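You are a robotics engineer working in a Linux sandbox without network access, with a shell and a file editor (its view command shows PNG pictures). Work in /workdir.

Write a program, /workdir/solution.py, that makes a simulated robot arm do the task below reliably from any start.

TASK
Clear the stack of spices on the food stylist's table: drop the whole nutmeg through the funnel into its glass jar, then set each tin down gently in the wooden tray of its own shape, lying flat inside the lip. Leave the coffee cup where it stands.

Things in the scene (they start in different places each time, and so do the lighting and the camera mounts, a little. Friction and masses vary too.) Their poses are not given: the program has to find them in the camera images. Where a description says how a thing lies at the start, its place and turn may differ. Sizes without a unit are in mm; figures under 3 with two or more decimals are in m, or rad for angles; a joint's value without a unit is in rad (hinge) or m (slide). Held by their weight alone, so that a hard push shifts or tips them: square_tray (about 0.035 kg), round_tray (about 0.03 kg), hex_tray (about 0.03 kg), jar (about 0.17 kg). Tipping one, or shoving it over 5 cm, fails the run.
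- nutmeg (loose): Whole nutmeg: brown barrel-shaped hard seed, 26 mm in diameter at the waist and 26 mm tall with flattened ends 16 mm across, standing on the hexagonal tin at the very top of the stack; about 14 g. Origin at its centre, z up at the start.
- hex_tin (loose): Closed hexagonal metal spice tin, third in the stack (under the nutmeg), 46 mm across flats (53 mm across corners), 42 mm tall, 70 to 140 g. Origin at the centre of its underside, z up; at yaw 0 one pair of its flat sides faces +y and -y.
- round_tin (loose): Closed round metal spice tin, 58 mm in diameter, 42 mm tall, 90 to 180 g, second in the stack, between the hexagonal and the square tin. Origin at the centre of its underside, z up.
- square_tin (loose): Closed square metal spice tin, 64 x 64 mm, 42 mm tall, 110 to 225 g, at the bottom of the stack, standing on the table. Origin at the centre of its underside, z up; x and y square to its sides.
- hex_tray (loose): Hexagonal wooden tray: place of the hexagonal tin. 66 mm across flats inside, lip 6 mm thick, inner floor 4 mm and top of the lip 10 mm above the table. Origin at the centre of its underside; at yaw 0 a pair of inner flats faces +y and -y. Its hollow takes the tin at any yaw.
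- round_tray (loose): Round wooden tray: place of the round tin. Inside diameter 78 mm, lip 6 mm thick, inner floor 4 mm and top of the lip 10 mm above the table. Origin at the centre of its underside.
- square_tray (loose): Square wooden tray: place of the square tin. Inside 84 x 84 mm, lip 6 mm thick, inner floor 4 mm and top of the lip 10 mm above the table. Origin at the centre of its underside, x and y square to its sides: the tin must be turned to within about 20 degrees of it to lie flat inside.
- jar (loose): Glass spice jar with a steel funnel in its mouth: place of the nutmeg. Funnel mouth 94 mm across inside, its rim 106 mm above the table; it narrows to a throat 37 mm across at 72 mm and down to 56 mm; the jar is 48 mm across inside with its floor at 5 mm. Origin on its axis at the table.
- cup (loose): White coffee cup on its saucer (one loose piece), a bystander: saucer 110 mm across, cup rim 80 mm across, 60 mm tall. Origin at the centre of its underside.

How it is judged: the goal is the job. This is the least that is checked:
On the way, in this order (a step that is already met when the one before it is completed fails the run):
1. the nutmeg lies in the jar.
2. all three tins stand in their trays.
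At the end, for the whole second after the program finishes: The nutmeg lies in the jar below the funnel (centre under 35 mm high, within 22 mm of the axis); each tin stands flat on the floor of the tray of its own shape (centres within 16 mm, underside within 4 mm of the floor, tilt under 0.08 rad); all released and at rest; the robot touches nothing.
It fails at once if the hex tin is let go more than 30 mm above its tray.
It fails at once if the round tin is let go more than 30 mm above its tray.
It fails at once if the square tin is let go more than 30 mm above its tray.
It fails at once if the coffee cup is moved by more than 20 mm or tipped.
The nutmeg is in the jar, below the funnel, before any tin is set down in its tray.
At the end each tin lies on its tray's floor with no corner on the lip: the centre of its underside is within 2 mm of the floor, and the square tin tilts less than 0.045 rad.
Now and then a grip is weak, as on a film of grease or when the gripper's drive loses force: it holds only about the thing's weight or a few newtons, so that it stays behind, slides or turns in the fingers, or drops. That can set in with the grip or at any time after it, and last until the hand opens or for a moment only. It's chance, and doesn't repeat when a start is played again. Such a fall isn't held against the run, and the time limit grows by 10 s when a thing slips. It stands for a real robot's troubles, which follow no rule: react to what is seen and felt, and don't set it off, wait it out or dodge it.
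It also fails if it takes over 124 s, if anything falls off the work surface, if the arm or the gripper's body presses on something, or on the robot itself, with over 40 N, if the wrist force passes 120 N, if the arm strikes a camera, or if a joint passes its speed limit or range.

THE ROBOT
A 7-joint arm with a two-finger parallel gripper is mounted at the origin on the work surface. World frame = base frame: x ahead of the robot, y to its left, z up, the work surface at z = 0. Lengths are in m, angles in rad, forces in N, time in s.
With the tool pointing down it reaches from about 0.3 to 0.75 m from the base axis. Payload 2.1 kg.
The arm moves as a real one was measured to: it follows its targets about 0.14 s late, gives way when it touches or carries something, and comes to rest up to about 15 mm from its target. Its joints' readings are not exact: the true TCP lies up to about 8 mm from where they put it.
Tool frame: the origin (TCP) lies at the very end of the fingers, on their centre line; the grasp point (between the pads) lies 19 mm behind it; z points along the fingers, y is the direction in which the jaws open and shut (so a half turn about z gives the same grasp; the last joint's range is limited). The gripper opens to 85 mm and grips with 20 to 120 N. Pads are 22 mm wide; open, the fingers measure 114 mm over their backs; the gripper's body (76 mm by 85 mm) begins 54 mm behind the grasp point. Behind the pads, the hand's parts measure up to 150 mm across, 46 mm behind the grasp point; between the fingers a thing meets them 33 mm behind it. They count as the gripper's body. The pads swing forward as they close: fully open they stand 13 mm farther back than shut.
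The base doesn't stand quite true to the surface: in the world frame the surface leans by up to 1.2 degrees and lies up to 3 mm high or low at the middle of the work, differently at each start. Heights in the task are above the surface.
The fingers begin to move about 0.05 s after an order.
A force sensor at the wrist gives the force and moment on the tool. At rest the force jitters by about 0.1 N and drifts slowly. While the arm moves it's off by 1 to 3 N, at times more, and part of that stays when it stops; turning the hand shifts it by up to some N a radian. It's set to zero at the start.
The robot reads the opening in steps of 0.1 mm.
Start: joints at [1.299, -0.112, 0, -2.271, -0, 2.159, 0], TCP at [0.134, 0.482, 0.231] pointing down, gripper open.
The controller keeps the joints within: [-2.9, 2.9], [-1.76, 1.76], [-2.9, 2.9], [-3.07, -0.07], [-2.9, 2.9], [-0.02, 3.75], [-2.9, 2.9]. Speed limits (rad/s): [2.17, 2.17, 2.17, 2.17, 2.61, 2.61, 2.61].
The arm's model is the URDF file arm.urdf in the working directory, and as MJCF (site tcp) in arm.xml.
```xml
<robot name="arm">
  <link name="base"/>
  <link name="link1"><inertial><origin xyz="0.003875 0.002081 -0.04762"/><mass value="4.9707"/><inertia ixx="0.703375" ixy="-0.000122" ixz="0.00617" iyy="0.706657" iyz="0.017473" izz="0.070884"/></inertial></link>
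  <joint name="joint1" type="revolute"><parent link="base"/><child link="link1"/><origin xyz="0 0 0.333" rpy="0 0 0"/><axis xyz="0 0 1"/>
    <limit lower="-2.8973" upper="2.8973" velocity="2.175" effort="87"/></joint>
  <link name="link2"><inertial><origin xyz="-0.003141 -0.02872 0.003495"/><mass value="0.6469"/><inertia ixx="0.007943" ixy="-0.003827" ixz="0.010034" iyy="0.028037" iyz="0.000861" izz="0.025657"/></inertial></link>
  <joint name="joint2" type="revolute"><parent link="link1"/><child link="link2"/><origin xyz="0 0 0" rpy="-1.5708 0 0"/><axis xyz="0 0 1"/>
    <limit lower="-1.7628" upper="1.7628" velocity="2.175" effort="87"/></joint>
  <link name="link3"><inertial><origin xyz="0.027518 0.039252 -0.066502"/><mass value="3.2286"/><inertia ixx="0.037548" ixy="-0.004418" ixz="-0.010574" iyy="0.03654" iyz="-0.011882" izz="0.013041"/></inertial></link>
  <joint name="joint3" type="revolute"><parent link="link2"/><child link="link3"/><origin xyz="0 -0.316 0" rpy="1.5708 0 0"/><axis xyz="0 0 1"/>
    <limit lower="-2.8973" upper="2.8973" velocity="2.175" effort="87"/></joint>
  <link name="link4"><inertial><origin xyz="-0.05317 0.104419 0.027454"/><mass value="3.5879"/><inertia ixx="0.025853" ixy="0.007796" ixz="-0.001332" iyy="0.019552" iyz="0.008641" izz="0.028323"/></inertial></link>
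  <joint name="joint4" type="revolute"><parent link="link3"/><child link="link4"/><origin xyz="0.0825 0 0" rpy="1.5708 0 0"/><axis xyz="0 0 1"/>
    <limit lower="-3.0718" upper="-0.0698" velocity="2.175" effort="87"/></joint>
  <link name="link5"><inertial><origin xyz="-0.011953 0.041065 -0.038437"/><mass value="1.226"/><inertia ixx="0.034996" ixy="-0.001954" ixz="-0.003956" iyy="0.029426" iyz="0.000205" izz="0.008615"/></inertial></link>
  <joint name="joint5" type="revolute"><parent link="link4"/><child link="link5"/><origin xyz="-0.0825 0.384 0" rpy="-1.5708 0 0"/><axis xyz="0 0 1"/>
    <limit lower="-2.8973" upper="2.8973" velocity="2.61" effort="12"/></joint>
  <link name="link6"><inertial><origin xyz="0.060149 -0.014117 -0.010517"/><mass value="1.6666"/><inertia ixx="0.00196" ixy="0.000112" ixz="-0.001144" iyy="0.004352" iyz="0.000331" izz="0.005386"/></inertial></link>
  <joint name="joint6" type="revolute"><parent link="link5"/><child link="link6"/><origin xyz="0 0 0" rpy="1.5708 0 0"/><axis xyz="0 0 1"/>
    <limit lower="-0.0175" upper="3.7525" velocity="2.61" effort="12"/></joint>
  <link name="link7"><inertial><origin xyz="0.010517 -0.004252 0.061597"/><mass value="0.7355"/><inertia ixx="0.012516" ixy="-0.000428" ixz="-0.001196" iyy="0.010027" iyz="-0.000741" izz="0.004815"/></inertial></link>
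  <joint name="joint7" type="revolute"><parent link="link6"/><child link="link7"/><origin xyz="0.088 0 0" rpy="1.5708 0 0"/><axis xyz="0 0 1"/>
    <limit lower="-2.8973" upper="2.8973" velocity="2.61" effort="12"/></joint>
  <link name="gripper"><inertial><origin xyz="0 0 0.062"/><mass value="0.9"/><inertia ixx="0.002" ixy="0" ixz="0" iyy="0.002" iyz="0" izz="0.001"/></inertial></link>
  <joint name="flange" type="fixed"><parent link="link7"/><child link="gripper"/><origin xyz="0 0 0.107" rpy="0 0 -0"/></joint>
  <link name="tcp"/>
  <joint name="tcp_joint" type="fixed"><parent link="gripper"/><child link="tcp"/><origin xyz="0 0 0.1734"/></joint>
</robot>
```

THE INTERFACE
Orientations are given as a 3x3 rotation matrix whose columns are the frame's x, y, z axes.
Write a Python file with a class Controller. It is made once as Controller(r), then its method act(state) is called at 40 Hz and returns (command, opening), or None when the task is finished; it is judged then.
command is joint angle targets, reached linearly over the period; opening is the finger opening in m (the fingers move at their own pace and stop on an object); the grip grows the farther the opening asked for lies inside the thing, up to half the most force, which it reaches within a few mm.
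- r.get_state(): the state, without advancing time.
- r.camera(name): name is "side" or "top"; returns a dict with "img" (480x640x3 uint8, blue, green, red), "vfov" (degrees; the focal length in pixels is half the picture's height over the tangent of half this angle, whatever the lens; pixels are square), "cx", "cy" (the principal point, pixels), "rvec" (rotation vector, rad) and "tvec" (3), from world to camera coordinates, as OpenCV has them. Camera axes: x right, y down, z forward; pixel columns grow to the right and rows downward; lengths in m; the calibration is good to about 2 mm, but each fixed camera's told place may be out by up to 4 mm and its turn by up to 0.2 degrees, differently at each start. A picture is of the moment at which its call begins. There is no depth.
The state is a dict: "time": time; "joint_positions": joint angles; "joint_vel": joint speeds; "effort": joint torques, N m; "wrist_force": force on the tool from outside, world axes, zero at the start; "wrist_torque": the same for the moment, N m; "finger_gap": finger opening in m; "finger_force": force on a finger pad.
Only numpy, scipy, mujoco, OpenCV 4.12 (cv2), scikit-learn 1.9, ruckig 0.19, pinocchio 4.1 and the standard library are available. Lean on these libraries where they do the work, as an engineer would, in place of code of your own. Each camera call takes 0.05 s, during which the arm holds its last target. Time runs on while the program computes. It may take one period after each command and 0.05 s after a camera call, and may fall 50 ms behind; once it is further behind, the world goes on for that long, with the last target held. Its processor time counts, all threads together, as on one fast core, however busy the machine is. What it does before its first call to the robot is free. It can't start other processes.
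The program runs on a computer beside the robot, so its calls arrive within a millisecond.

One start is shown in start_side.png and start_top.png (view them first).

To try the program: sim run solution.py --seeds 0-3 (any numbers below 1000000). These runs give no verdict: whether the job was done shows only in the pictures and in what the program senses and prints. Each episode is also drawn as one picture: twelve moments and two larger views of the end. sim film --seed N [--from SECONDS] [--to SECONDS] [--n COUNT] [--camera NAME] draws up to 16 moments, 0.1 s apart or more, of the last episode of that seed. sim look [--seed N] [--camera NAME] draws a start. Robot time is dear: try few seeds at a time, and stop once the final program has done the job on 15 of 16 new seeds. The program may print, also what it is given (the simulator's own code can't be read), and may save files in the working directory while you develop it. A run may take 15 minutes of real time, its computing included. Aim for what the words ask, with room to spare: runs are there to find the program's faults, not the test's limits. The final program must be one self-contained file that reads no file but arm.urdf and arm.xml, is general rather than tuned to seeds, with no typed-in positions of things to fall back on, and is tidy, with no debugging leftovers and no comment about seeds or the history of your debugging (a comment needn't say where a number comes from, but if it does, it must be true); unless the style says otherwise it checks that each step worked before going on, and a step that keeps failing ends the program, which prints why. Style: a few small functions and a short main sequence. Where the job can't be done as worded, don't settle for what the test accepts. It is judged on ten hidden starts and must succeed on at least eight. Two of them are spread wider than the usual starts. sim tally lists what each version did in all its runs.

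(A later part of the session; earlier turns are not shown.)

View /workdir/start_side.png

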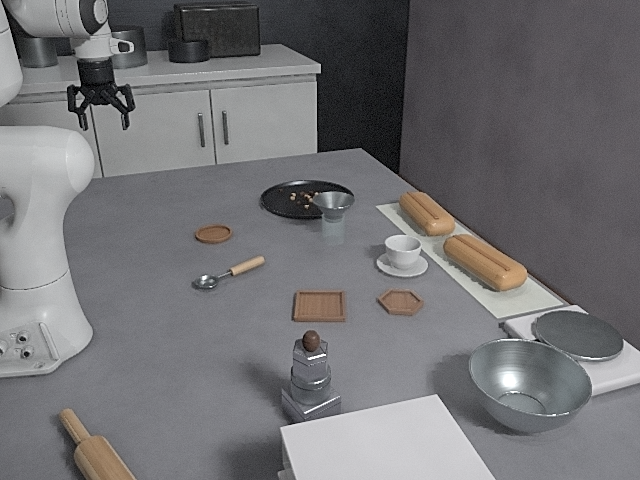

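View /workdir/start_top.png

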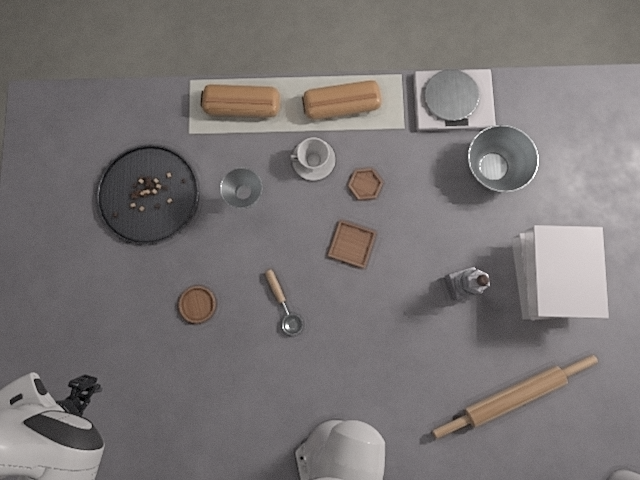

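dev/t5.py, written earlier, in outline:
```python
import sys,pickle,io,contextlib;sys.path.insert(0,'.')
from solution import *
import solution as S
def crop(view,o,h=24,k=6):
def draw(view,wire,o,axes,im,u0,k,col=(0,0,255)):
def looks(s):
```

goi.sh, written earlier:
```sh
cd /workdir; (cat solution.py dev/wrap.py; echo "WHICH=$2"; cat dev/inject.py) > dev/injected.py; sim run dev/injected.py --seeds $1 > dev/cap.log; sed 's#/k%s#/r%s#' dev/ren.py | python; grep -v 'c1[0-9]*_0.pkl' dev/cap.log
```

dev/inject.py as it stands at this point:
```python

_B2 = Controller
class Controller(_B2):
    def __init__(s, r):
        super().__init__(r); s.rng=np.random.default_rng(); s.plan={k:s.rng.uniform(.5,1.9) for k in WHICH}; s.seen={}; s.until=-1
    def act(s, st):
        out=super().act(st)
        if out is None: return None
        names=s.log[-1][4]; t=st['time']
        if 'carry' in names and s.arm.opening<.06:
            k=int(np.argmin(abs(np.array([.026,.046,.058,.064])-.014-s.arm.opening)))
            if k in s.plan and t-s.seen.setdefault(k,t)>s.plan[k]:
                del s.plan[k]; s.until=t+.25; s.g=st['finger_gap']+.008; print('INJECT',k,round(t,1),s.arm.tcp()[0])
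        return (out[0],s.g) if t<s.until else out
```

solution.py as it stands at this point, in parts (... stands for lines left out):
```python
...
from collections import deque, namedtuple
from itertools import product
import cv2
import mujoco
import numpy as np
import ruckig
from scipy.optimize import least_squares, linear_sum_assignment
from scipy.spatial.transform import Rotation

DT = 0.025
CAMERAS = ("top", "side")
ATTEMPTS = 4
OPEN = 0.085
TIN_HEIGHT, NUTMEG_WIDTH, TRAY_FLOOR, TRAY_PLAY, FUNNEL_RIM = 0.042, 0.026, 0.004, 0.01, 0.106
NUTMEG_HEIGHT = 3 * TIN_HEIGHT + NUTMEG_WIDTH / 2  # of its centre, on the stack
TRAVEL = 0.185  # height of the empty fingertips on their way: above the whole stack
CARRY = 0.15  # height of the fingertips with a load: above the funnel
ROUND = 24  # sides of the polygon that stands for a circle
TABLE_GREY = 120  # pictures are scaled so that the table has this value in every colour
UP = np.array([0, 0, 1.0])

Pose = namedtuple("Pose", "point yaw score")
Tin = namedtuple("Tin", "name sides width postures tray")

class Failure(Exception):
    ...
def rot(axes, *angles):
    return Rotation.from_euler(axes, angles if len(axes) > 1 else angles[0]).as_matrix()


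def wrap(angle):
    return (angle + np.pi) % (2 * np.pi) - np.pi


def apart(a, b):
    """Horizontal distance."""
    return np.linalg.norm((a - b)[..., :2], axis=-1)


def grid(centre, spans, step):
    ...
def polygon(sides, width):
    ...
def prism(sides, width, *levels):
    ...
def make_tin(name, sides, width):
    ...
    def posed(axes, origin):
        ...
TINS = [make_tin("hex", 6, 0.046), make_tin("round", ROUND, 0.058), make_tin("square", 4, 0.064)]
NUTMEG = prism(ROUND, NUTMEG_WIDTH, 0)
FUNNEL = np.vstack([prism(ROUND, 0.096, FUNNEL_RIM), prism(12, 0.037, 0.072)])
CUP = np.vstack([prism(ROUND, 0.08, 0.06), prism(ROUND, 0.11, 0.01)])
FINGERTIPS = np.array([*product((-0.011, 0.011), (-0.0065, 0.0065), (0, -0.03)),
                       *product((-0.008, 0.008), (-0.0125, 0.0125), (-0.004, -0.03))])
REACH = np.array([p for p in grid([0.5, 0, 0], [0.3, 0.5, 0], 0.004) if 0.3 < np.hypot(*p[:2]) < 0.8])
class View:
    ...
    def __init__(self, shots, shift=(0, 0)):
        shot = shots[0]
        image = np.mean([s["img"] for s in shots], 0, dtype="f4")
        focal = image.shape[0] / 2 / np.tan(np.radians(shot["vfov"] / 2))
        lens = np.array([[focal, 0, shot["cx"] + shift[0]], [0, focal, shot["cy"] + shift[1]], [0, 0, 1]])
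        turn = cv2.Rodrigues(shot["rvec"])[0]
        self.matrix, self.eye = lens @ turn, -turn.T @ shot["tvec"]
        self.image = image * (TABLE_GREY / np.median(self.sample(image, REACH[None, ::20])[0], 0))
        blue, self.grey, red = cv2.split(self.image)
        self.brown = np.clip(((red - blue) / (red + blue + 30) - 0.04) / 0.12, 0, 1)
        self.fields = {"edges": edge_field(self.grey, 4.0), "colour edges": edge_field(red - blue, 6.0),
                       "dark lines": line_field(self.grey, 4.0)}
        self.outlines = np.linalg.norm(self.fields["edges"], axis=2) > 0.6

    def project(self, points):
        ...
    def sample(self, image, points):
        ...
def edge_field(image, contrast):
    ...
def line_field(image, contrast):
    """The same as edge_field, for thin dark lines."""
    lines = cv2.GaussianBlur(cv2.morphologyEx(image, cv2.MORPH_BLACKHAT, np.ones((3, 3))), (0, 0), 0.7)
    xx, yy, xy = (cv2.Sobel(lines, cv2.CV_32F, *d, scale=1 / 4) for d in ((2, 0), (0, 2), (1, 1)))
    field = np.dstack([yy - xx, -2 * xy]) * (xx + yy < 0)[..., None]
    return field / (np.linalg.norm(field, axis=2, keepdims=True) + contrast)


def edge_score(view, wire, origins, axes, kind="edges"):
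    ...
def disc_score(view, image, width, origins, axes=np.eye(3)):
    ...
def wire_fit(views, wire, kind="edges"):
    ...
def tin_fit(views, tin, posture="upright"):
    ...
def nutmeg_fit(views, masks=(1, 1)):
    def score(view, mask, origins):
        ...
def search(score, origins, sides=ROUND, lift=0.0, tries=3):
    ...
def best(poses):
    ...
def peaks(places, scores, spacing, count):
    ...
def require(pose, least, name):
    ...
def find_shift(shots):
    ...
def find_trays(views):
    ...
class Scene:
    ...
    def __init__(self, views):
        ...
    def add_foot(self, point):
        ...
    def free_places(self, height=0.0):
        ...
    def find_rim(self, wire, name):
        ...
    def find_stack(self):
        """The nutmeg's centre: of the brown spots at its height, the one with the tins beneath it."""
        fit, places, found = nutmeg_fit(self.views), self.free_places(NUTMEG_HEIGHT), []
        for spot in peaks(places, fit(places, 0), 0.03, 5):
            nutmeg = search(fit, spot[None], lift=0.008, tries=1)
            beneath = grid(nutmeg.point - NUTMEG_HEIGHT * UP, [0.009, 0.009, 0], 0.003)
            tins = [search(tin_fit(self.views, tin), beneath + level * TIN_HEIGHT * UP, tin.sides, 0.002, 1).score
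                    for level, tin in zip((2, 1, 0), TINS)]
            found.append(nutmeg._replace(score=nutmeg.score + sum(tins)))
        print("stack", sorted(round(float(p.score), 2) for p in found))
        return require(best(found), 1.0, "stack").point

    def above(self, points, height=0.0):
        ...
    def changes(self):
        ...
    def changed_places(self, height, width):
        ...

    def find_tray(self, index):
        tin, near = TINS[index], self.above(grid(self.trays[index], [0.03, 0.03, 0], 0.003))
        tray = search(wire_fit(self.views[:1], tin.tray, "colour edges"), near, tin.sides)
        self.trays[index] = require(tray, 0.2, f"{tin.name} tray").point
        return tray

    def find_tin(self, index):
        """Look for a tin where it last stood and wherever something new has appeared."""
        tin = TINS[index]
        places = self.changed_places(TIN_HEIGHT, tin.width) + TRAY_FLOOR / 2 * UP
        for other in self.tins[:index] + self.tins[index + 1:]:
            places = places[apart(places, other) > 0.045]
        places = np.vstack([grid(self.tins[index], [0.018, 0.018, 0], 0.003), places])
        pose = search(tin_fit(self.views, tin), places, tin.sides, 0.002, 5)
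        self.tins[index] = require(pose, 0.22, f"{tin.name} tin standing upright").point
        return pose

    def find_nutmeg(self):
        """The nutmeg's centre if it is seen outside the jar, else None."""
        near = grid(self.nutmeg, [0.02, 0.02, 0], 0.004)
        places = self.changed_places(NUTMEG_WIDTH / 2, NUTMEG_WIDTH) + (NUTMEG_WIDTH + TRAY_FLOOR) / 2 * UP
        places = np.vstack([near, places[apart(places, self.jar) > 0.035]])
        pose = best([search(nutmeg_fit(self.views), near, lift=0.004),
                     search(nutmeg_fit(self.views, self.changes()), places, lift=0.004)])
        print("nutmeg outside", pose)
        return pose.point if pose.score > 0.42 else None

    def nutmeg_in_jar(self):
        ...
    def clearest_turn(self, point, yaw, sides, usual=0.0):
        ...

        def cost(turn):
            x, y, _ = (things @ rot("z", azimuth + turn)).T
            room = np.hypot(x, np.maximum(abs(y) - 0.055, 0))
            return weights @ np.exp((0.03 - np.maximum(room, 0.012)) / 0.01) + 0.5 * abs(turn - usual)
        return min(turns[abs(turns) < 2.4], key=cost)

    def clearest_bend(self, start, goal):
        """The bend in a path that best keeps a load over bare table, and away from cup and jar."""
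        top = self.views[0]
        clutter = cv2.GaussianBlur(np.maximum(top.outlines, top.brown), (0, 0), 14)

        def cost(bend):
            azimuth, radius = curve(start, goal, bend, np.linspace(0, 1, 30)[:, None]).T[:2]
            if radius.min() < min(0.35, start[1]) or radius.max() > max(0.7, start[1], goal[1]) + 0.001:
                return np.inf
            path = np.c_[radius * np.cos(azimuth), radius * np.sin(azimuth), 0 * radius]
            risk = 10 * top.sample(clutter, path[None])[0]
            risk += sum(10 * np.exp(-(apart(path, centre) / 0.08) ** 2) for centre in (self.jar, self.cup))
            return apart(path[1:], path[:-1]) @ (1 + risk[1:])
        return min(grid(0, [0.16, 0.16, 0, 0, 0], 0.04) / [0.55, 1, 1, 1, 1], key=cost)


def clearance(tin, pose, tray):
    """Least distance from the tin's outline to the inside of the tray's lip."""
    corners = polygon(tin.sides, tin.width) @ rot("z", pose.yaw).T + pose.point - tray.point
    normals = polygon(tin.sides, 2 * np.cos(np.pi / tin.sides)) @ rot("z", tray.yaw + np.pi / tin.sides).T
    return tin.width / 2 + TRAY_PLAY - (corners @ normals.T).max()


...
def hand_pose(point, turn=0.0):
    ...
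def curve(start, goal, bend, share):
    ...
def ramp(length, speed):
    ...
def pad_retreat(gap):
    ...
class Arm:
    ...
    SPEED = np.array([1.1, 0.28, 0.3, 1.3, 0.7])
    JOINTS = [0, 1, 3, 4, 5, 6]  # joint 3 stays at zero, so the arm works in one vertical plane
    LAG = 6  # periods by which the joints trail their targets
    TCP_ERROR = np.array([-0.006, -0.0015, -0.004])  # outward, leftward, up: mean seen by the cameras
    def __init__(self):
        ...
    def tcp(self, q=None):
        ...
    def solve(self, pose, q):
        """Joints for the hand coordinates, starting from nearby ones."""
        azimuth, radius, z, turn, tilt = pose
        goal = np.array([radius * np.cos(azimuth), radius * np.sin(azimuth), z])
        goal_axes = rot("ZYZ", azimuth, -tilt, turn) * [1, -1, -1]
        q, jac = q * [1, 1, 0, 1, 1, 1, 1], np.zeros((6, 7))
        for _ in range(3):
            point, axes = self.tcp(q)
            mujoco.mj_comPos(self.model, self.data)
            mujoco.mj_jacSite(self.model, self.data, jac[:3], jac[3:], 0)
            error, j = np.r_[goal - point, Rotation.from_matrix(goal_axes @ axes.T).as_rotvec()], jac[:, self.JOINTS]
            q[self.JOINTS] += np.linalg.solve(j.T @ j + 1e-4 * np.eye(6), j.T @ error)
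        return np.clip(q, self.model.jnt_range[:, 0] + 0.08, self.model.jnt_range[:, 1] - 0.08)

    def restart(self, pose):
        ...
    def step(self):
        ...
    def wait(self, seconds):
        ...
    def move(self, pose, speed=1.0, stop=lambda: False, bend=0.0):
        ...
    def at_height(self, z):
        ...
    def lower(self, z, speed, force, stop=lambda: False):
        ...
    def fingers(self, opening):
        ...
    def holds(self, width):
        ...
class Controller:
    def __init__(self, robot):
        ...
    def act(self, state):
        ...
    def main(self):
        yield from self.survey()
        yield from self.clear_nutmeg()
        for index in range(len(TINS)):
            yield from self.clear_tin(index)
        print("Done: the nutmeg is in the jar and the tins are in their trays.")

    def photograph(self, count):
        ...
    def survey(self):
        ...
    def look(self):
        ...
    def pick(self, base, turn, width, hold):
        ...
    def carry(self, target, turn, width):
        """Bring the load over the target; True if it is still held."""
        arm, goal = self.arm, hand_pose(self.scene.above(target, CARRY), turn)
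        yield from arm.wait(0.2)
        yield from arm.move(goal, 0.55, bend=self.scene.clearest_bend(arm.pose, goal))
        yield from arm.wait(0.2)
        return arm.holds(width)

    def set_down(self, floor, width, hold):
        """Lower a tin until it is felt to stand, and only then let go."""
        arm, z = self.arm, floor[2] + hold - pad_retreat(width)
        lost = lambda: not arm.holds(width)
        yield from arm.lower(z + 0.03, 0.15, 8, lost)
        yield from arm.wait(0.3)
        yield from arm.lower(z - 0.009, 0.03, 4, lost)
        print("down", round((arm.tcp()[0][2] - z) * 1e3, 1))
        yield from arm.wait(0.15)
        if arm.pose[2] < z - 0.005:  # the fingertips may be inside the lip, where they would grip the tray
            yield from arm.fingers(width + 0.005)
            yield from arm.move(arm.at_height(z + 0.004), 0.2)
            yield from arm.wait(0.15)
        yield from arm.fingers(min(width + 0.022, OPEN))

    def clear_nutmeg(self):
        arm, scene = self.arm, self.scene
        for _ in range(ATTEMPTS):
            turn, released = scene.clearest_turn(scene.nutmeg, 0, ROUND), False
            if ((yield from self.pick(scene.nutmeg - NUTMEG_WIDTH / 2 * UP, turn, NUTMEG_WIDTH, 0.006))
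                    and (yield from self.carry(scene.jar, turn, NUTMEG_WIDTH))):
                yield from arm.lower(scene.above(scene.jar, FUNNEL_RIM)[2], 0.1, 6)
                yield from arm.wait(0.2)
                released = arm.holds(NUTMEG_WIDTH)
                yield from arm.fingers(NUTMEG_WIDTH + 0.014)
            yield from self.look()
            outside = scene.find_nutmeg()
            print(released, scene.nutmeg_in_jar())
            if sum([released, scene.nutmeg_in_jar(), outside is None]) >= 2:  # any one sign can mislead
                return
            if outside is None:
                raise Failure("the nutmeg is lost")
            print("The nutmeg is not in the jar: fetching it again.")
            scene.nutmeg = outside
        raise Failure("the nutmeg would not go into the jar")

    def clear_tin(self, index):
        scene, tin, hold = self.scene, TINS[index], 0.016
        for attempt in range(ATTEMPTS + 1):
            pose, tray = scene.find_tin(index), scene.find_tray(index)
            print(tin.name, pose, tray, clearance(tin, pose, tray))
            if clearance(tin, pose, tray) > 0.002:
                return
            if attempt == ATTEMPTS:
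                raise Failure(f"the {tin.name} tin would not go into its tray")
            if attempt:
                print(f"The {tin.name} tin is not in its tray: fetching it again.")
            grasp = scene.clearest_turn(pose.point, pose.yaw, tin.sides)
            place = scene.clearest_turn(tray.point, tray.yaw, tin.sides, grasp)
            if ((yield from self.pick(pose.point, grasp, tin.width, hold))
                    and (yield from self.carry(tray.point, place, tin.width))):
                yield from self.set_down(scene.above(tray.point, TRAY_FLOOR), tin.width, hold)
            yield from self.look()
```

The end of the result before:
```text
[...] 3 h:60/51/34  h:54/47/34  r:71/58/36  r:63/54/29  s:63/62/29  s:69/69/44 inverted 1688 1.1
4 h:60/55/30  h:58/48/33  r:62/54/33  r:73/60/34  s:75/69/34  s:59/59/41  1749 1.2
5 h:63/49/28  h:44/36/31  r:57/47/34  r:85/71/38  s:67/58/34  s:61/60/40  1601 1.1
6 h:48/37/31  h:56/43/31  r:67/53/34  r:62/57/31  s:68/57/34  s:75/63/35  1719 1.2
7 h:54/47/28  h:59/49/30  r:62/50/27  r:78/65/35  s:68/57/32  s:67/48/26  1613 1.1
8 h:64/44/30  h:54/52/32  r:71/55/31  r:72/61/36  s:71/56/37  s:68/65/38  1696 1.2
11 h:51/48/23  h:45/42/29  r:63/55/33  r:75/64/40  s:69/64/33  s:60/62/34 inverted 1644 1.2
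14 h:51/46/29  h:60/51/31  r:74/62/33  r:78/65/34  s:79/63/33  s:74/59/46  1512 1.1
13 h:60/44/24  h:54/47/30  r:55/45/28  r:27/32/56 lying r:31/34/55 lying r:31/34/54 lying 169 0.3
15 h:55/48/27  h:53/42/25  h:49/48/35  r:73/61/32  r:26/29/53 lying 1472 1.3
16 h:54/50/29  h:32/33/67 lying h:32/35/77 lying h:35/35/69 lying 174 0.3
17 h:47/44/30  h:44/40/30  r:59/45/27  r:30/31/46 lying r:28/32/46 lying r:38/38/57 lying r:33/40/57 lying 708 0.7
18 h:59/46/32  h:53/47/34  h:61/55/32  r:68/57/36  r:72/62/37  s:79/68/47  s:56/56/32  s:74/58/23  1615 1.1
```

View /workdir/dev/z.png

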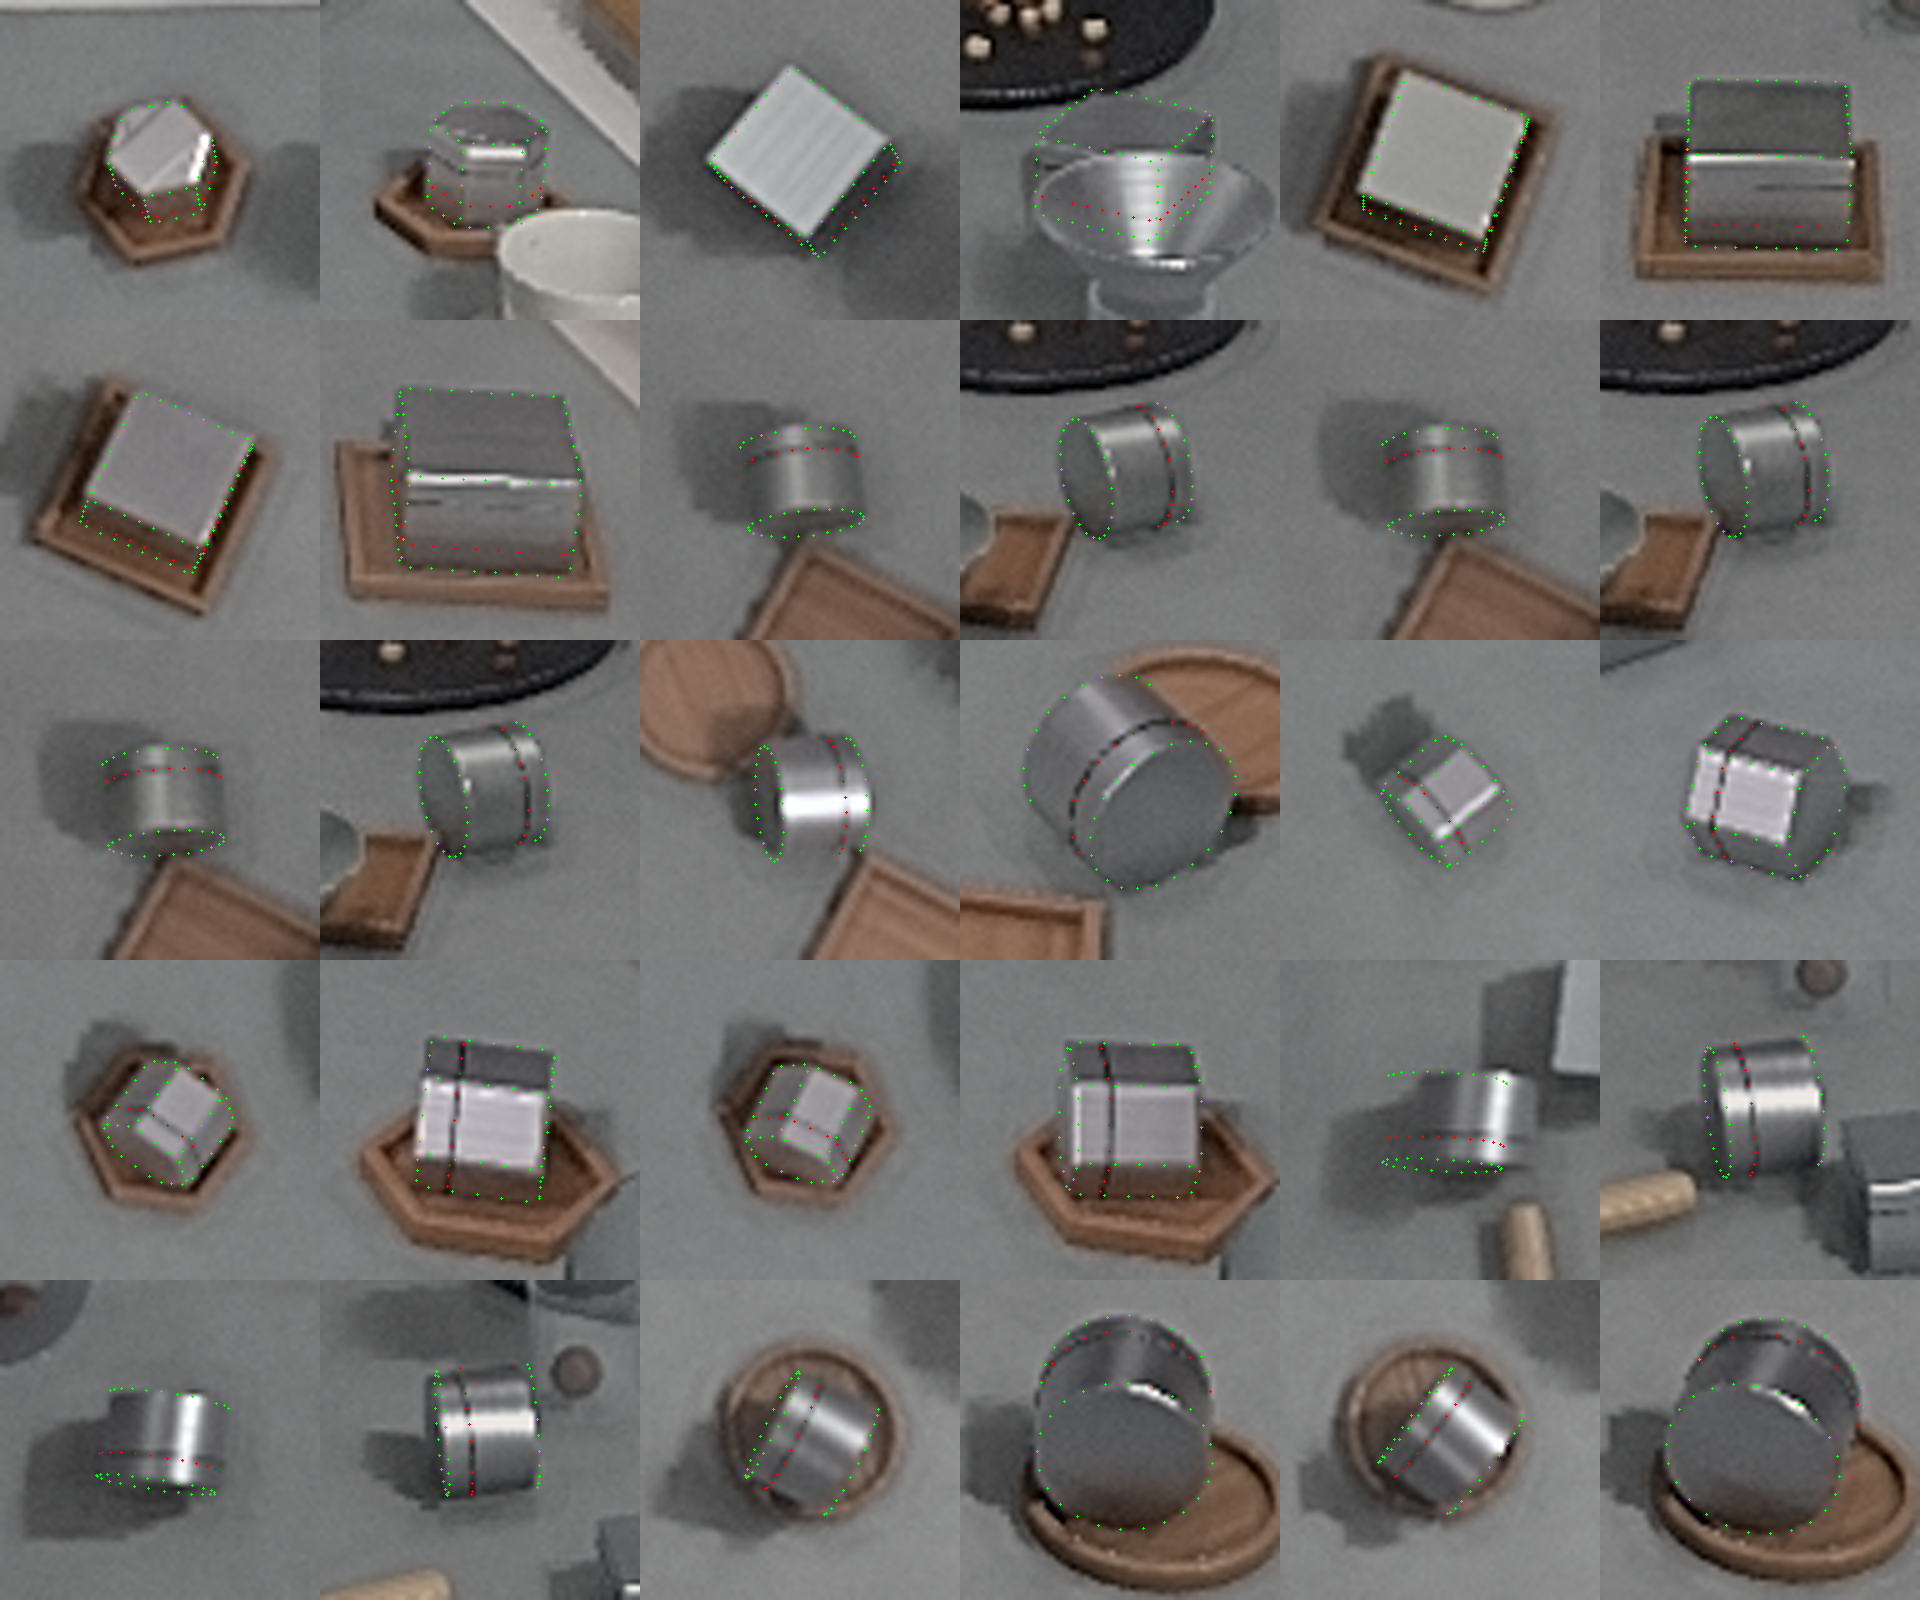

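```bash
cd /workdir; python - <<'E'
exec(open('dev/ed.py').read())
between('    def find_tin(','    def find_nutmeg','''    def find_tin(self, index, fell):
        """A tin's posture and pose, sought where it last was and wherever something new has appeared."""
        tin = TINS[index]
        places = self.changed_places(TIN_HEIGHT, tin.width) + TRAY_FLOOR / 2 * UP
        for other in self.tins[:index] + self.tins[index + 1:]:
            places = places[apart(places, other) > 0.045]
        places = np.vstack([grid(self.tins[index], [0.018, 0.018, 0], 0.003), places])
        posture, pose = "upright", search(tin_fit(self.views, tin), places, tin.sides, 0.004, 5)
        if fell or pose.score < 0.4:
            for other, sides in (("inverted", tin.sides), ("lying", 1)):
                rival = search(tin_fit(self.views, tin, other), places, sides, 0.004, 8)
                print("  ", posture, pose, other, rival)
                if rival.score > pose.score + 0.04:
                    posture, pose = other, rival
        self.tins[index] = require(pose, 0.3, f"{tin.name} tin").point
        return posture, pose

''')
between('    def clearest_bend','def clearance','''    def risk(self, load):
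        """A function that rates points on the table by what stands there, other than the load."""
        top = self.views[0]
        clutter = cv2.GaussianBlur(np.maximum(top.outlines, top.brown), (0, 0), 14)
        tall = np.array([self.jar, self.cup] + [tin for tin in self.tins if apart(tin, load) > 0.04])
        return lambda points: (top.sample(clutter, points[None])[0]
                               + np.exp(-(apart(points[:, None], tall) / 0.08) ** 2).sum(1))

    def clearest_bend(self, start, goal):
        """The bend in the hand's path that best keeps a load over bare table."""
        risk = self.risk(polar(*start[:2]))

        def cost(bend):
            azimuth, radius = curve(start, goal, bend, np.linspace(0, 1, 30)[:, None]).T[:2]
            if radius.min() < min(0.36, start[1], goal[1]) - 0.01 or radius.max() > max(0.7, start[1], goal[1]) + 0.01:
                return np.inf
            path = polar(azimuth, radius)
            return apart(path[1:], path[:-1]) @ (1 + 10 * risk(path[1:]))
        return min(grid(0, [4, 4, 0, 0, 0], 1) * [0.07, 0.04, 0, 0, 0], key=cost)

    def clearest_spot(self, load):
        """A place near the base with room beyond it for the hand to lean low over the table."""
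        risk = self.risk(load)
        azimuth = min(np.arange(-0.6, 1.0, 0.05), key=lambda a: risk(polar(a, np.linspace(0.33, 0.63, 11))).sum())
        return self.above(polar(azimuth, 0.38))


''')
rep('def apart(','''def polar(azimuth, radius, z=0.0):
    return np.stack(np.broadcast_arrays(radius * np.cos(azimuth), radius * np.sin(azimuth), z), -1)


def apart(''')
rep('''        goal = np.array([radius * np.cos(azimuth), radius * np.sin(azimuth), z])
        goal_axes = rot''','''        goal, goal_axes = polar(azimuth, radius, z), rot''')
between('    def set_down','    def clear_nutmeg','''    def set_down(self, floor, width, hold):
        """Lower a tin until it is felt to stand, and only then let go; False if it slipped out first."""
        arm, z = self.arm, floor[2] + hold - pad_retreat(width)
        lost = lambda: not arm.holds(width)
        yield from arm.lower(z + 0.025, 0.12, 8, lost)
        yield from arm.wait(0.3)
        before = np.inf
        while before - arm.pose[2] > 0.002:  # a true contact is felt twice at the same height
            before = arm.pose[2]
            yield from arm.lower(z - 0.009, 0.025, 3.5, lost)
            yield from arm.wait(0.1)
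        print("down", round((arm.tcp()[0][2] - z) * 1e3, 1))
        if lost():
            return False
        if arm.pose[2] > z + 0.03:
            raise Failure("something is in the way of setting the tin down")
        if arm.pose[2] < z - 0.005:  # the fingertips may be inside the lip, where they would grip the tray
            yield from arm.fingers(width + 0.005)
            yield from arm.move(arm.at_height(z + 0.004), 0.2)
            yield from arm.wait(0.15)
        yield from arm.fingers(min(width + 0.022, OPEN))
        return True

    def transfer(self, tin, pose, tray):
        """Take an upright tin to its tray; False if it slipped on the way."""
        scene = self.scene
        grasp = scene.clearest_turn(pose.point, pose.yaw, tin.sides)
        place = scene.clearest_turn(tray.point, tray.yaw, tin.sides, grasp)
        return ((yield from self.pick(pose.point, grasp, tin.width, TIN_HOLD))
                and (yield from self.carry(tray.point, place, tin.width))
                and (yield from self.set_down(scene.above(tray.point, TRAY_FLOOR), tin.width, TIN_HOLD)))

    def tip_over(self, tin, pose, posture):
        """Give a fallen tin a quarter turn on bare table: from its lid to its side, or from there to its base."""
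        arm, scene = self.arm, self.scene
        if posture == "lying":
            turn, hold = np.clip(wrap(pose.yaw - hand_pose(pose.point)[0]), -2.75, 2.75), tin.width / 2 - 0.008
        else:
            turn, hold = scene.clearest_turn(pose.point, pose.yaw, tin.sides), TIN_HOLD
        spot = scene.clearest_spot(pose.point)
        if (yield from self.pick(pose.point, turn, tin.width, hold)) and (yield from self.carry(spot, 0, tin.width)):
            yield from arm.move(np.r_[arm.pose[:4], -1.2])
            yield from self.set_down(spot, tin.width, 0.03)

''')
between('    def clear_tin(',None,'''    def clear_tin(self, index):
        tin, fell = TINS[index], False
        for attempts_left in range(ATTEMPTS, -1, -1):
            (posture, pose), tray = self.scene.find_tin(index, fell), self.scene.find_tray(index)
            print(tin.name, posture, pose, tray, round(clearance(tin, pose, tray) * 1e3, 1))
            if posture == "upright" and clearance(tin, pose, tray) > 0.002:
                return
            if not attempts_left:
                raise Failure(f"the {tin.name} tin would not go into its tray")
            print(f"Fetching the {tin.name} tin ({posture}).")
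            if posture == "upright":
                fell = not (yield from self.transfer(tin, pose, tray))
            else:
                yield from self.tip_over(tin, pose, posture)
                fell = True
            yield from self.look()
''')
rep('''        for index in range(len(TINS)):
            yield from self.clear_tin(index)''','''        for index in (0, 1, 2, 0, 1):  # the first two once more, in case a later tin disturbed them
            yield from self.clear_tin(index)''')
rep('ATTEMPTS = 4','ATTEMPTS = 5')
rep('ROUND = 24','TIN_HOLD = 0.016  # height of the fingertips above a gripped tin\'s underside\nROUND = 24')
rep('        print("stack", sorted(round(float(p.score), 2) for p in found))\n','')
save()
E
sed -i "s/uniform(.5,1.9)/uniform(.9,1.6)/" dev/inject.py; bash dev/goi.sh 15-17 "[1,2]"
```

```text
seed 15: ran (108.14 s, 3.97 s of it while the program computed)
  peaks (forces smoothed over 0.04 s; joint_speed as a share of its limit): {'wrist_N': 11.14, 'joint_speed': 0.55}
  printed:
    nutmeg outside [444.7 131.3 144.4] 0 0.12
    True True
    hex upright [436.  128.6  82.4] 17 0.56 [424.8 395.    2.5] 22 0.51 -242.7
    Fetching the hex tin (upright).
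    INJECT 1 23.6 [0.4331 0.2576 0.1504]
       upright [460.  268.7   3.4] -7 0.45 inverted [459.3 268.    3.5] 53 0.41
       upright [460.  268.7   3.4] -7 0.45 lying [461.3 271.3   0.9] 192 0.30
    hex upright [460.  268.7   3.4] -7 0.45 [424.8 395.    2.5] 22 0.51 -123.9
    Fetching the hex tin (upright).
    down 3.1
    hex upright [426.  395.3   7.9] 22 0.55 [424.1 395.7   2.5] 23 0.38 7.7
    round upright [437.  128.   41.1] 0 0.73 [ 661.  -212.1   -5.5] 0 0.57 -396.5
    Fetching the round tin (upright).
    INJECT 2 48.5 [ 0.511  -0.0924  0.147 ]
       upright [ 574.  -221.3   -2.2] 0 0.35 inverted [ 574.  -221.3   -2.9] 0 0.36
       upright [ 574.  -221.3   -2.2] 0 0.35 lying [ 572.  -222.    -5.5] 118 0.60
    round lying [ 572.  -222.    -5.5] 118 0.60 [ 662.3 -212.1   -5.5] 0 0.55 -80.4
    Fetching the round tin (lying).
    down -10.4
       upright [382.  -97.3  -5.1] 0 0.85 inverted [383.3 -97.4  -5.7] 0 0.74
       upright [382.  -97.3  -5.1] 0 0.85 lying [382.7 -94.7  -0.4] 80 0.31
    round upright [382.  -97.3  -5.1] 0 0.85 [ 661.  -212.1   -5.5] 0 0.57 -289.2
    Fetching the round tin (upright).
    down 2.2
    round upright [ 659.3 -213.4   -2.1] 0 0.71 [ 658.6 -212.8   -5.5] 0 0.38 9.1
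    square upright [434.  129.6  -0.9] 55 0.67 [ 517.1 -294.9   -6.5] 82 0.53 -409.2
    Fetching the square tin (upright).
    down 0.9
    square upright [ 516.  -295.3   -4.4] 82 0.65 [ 518.8 -296.2   -6.4] 82 0.40 7.1
    hex upright [426.  396.    7.2] 20 0.55 [424.1 395.7   2.5] 23 0.38 7.4
    round upright [ 660.  -212.    -3.5] 0 0.73 [ 658.6 -212.8   -5.5] 0 0.38 8.4
    Done: the nutmeg is in the jar and the tins are in their trays.
seed 16: ran (92.49 s, 3.72 s of it while the program computed)
  peaks (forces smoothed over 0.04 s; joint_speed as a share of its limit): {'wrist_N': 9.21, 'joint_speed': 0.55}
  printed:
    nutmeg outside [471.9  74.  145.6] 0 0.13
    True True
    hex upright [477.  64.  83.] 33 0.52 [ 664.4 -242.6    2.8] 28 0.58 -349.9
    Fetching the hex tin (upright).
    INJECT 1 22.8 [ 0.5357 -0.1342  0.151 ]
       upright [ 571.3 -183.4    1.5] 55 0.57 inverted [ 571.3 -182.6   -0.5] -5 0.51
       upright [ 571.3 -183.4    1.5] 55 0.57 lying [ 574.  -189.3   -1.2] 177 0.29
    hex upright [ 571.3 -183.4    1.5] 55 0.57 [ 664.4 -242.6    2.8] 28 0.58 -89.7
    Fetching the hex tin (upright).
    down -1.1
    hex upright [ 665.3 -244.     4.8] 28 0.58 [ 666.4 -243.9    2.8] 27 0.40 8.6
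    round upright [476.   63.3  41. ] 0 0.70 [478.2 244.7  -3.5] 0 0.62 -171.4
    Fetching the round tin (upright).
       upright [475.4  62.   41.6] 0 0.70 inverted [476.   62.6  42.4] 0 0.58
       upright [475.4  62.   41.6] 0 0.70 lying [469.3  73.   41.7] 287 0.29
    round upright [475.4  62.   41.6] 0 0.70 [478.2 244.7  -3.5] 0 0.62 -172.7
    Fetching the round tin (upright).
    INJECT 2 56.4 [0.4722 0.2119 0.148 ]
       upright [533.3 131.3  -2. ] 0 0.57 inverted [534.7 132.   -1.3] 0 0.59
       upright [533.3 131.3  -2. ] 0 0.57 lying [533.3 128.6   5.4] 75 0.29
    round upright [533.3 131.3  -2. ] 0 0.57 [478.9 244.   -3.5] 0 0.62 -114.8
    Fetching the round tin (upright).
    down -0.3
    round upright [482.  242.6   3.9] 0 0.69 [480.5 245.3  -3.5] 0 0.46 6.9
    square upright [474.6  64.7  -1. ] 18 0.75 [ 384.3 -292.6    4. ] 20 0.58 -295.8
    Fetching the square tin (upright).
    down -2.7
    square upright [ 383.3 -295.4    6.8] 20 0.71 [ 385.  -293.2    4. ] 20 0.46 7.7
    hex upright [ 665.3 -244.     4.8] 28 0.59 [ 666.4 -243.9    2.8] 28 0.41 8.9
    round upright [482.  242.6   3.9] 0 0.70 [480.5 245.3  -3.5] 0 0.45 6.9
    Done: the nutmeg is in the jar and the tins are in their trays.
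seed 17: stopped at 134.01 s: out of time (134.01 s, 4.54 s of it while the program computed)
  peaks (forces smoothed over 0.04 s; joint_speed as a share of its limit): {'wrist_N': 11.98, 'joint_speed': 0.55}
  printed:
    nutmeg outside [499.3  15.4 135. ] 0 0.12
    True True
    hex upright [496.3  35.4  85.2] 47 0.50 [580.1 135.3   1.7] 33 0.49 -119.4
    Fetching the hex tin (upright).
    INJECT 1 22.2 [0.5686 0.1192 0.1513]
    down 129.5
       upright [587.3 122.    9. ] -3 0.41 inverted [588.  122.    8.9] 55 0.48
       inverted [588.  122.    8.9] 55 0.48 lying [592.  130.7   5.6] 190 0.32
    hex inverted [588.  122.    8.9] 55 0.48 [591.4 129.3   1.6] 17 0.35 -0.9
    Fetching the hex tin (inverted).
    down 1.4
       upright [226. 324.  11.] 27 0.28 inverted [226.  326.    8.9] 22 0.26
       upright [226. 324.  11.] 27 0.28 lying [224.  328.    2.3] 55 0.51
    hex lying [224.  328.    2.3] 55 0.51 [590.7 130.    1.6] 17 0.48 -395.6
    Fetching the hex tin (lying).
    down -9.1
       upright [281.3 286.7   3.9] 25 0.54 inverted [278.  289.3   2.6] 35 0.47
       upright [281.3 286.7   3.9] 25 0.54 lying [280.7 282.7   3.2] 355 0.28
    hex upright [281.3 286.7   3.9] 25 0.54 [590.7 130.    1.6] 18 0.48 -326.2
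    Fetching the hex tin (upright).
    down -0.5
    hex upright [590.6 126.6   7. ] 13 0.54 [592.  130.    1.6] 18 0.34 5.5
    round upright [496.   38.7  41.2] 0 0.59 [ 550.4 -249.    -2.7] 0 0.51 -282.0
    Fetching the round tin (upright).
    INJECT 2 83.1 [ 0.4907 -0.0712  0.1504]
       upright [ 570.  -136.    -2.2] 0 0.34 inverted [ 569.3 -136.7    0.6] 0 0.38
       upright [ 570.  -136.    -2.2] 0 0.34 lying [ 567.3 -138.7   -2.1] 172 0.55
    round lying [ 567.3 -138.7   -2.1] 172 0.55 [ 550.4 -249.    -2.7] 0 0.51 -101.2
    Fetching the round tin (lying).
    down -2.6
       upright [235.3 321.3   4.8] 0 0.65 inverted [234.7 320.7   5.5] 0 0.55
       upright [235.3 321.3   4.8] 0 0.65 lying [233.3 303.3   2.1] 268 0.35
    round upright [235.3 321.3   4.8] 0 0.65 [ 550.4 -249.    -2.7] 0 0.51 -641.4
    Fetching the round tin (upright).
    down 2.1
    round upright [ 551.3 -252.7   -0.8] 0 0.76 [ 550.4 -250.3   -2.7] 0 0.31 7.4
    square upright [494.   37.4   0.5] 83 0.67 [ 392.1 -279.5   -3.3] 7 0.48 -299.3
    Fetching the square tin (upright).
seed 15 drawn, picture: /workdir/pics/film_75_15.png
seed 16 drawn, picture: /workdir/pics/film_75_16.png
seed 17 drawn, picture: /workdir/pics/film_75_17.png
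3 run
```

```bash
cd /workdir; sim film --seed 15 --from 59 --to 71 --n 12; python - <<'E'
import sys;sys.path.insert(0,'dev')
from t5 import *
V=looks(16);print(len(V))
cv2.imwrite('dev/z.png',np.hstack([crop(V[5][1],np.array([.533,.131,.02]),32,8)[0],crop(V[6][1],np.array([.482,.243,.02]),32,8)[0]]))
E
```

View /workdir/dev/z.png

View /workdir/pics/part_4_15.png

```text
picture: /workdir/pics/part_4_15.png
8
```

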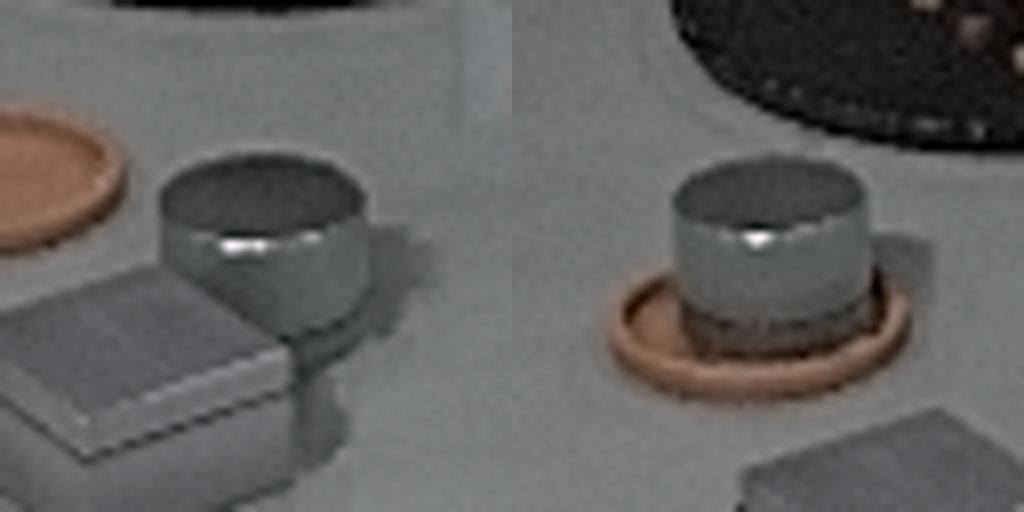

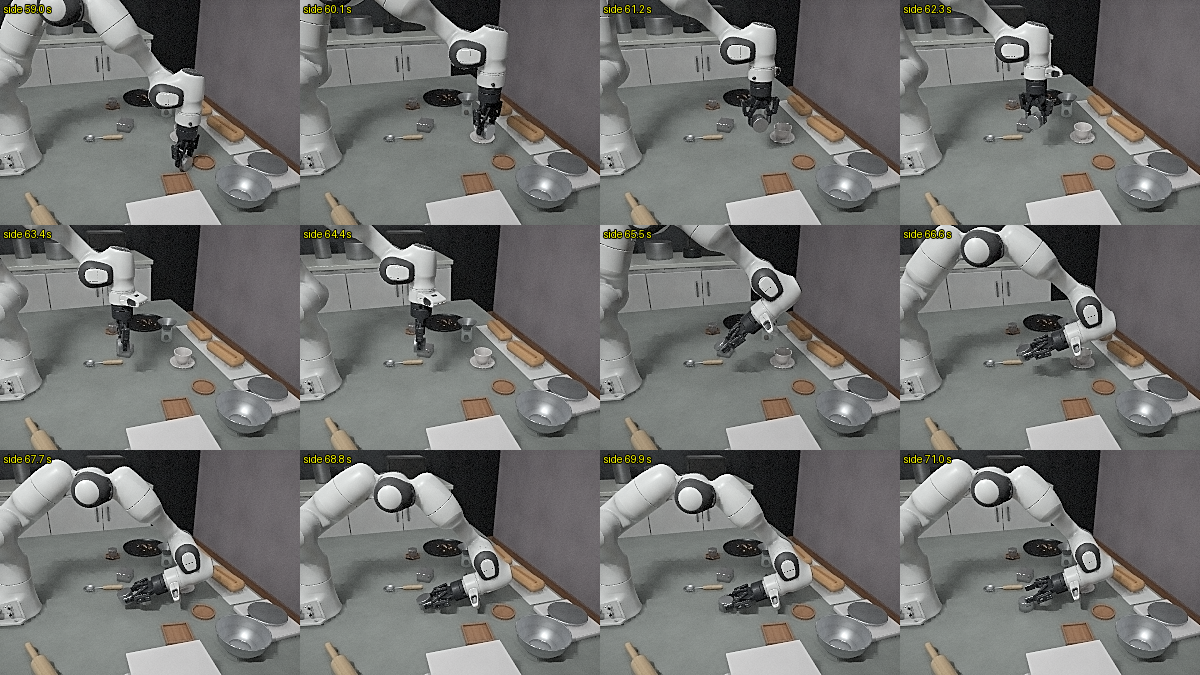

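```bash
cd /workdir; cat > dev/t11.py <<'E'
import sys;sys.path.insert(0,'dev')
from t5 import *
def dark(view,tin,pose,height):
    points,_,normals,_=(prism(tin.sides,tin.width,height)@rot("z",pose.yaw).T).transpose(1,0,2)
    front=pose.point+points[normals@(view.eye-pose.point)>0.3]
    rows=view.sample(view.grey,front+np.arange(-8,9)[:,None,None]*0.001*UP).mean(1)
    return (np.minimum(rows[:-6],rows[6:])-rows[3:-3]).max()
def line(view,tin,pose,n):
    return edge_score(view,tin.postures[n][1],grid(pose.point,[0,0,.004],.001),rot('z',pose.yaw),'dark lines').max()*100
seq={s:[(1,0),(2,0),(2,1),(3,1),(3,2),(4,2)] for s in (0,1,2,3,4,5,6,7,8,11,14)}
seq[16]=[(1,0),(2,0),(3,0),(3,1),(4,1),(5,1),(6,1),(7,1)];seq[17]=[(1,0),(2,0),(3,0),(4,0),(5,0)]
for s,q in seq.items():
    V=looks(s);sc=Scene(V[0]);o=[]
    for k,i in q:
        sc.views=V[k];_,p=sc.find_tin(i,False);t=TINS[i];v=V[k][1]
        o.append('%s[%.0f %.0f|%.0f %.0f]'%(t.name[0],dark(v,t,p,.0305),dark(v,t,p,.0115),line(v,t,p,'upright'),line(v,t,p,'inverted')))
    print(s,*o)
E
python dev/t11.py | grep -v '^ '
```

```text
0 h[16 0|40 7] h[10 6|45 9] r[9 1|42 9] r[16 -3|36 7] s[16 -1|47 2] s[23 -5|67 4]
1 h[19 1|57 5] h[9 5|51 27] r[8 -1|39 2] r[16 -2|40 3] s[20 -2|50 5] s[20 -3|50 5]
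2 h[25 -0|43 4] h[27 -2|54 15] r[11 0|39 1] r[13 1|42 12] s[2 -0|9 4] s[21 -1|54 10]
3 h[26 1|36 3] h[16 -4|53 6] r[20 0|53 4] r[-4 0|20 2] s[2 -4|30 7] s[11 -1|15 7]
4 h[18 2|51 8] h[13 -2|44 1] r[11 1|42 5] r[12 -2|39 -0] s[16 -2|66 -1] s[16 -4|24 17]
5 h[22 -0|70 1] h[13 -3|40 11] r[16 -0|62 1] r[14 -1|52 5] s[17 -4|59 6] s[12 1|16 17]
6 h[33 2|69 5] h[32 -3|56 3] r[27 -0|60 6] r[3 -1|11 0] s[44 -2|52 3] s[26 -3|54 4]
7 h[30 0|68 13] h[20 -1|49 4] r[15 1|52 4] r[10 -2|36 8] s[15 -4|52 7] s[17 -2|67 3]
8 h[26 -0|74 3] h[12 -4|33 8] r[21 -1|64 1] r[12 -2|48 -3] s[30 -3|74 7] s[21 -4|44 9]
11 h[19 0|39 2] h[9 -1|24 17] r[11 1|43 5] r[17 -2|58 5] s[11 -3|38 21] s[7 -2|22 22]
14 h[13 1|47 5] h[25 -4|53 6] r[23 -1|56 2] r[11 -3|48 15] s[31 -3|72 3] s[19 -2|69 5]
16 h[17 0|51 2] h[30 -4|52 8] h[21 -3|56 2] r[17 1|48 6] r[15 -0|47 3] r[2 8|12 21] r[1 6|3 33] r[1 8|7 31]
17 h[15 1|50 3] h[8 -3|37 3] h[15 -3|53 7] h[16 -4|48 3] h[16 -2|49 8]
```

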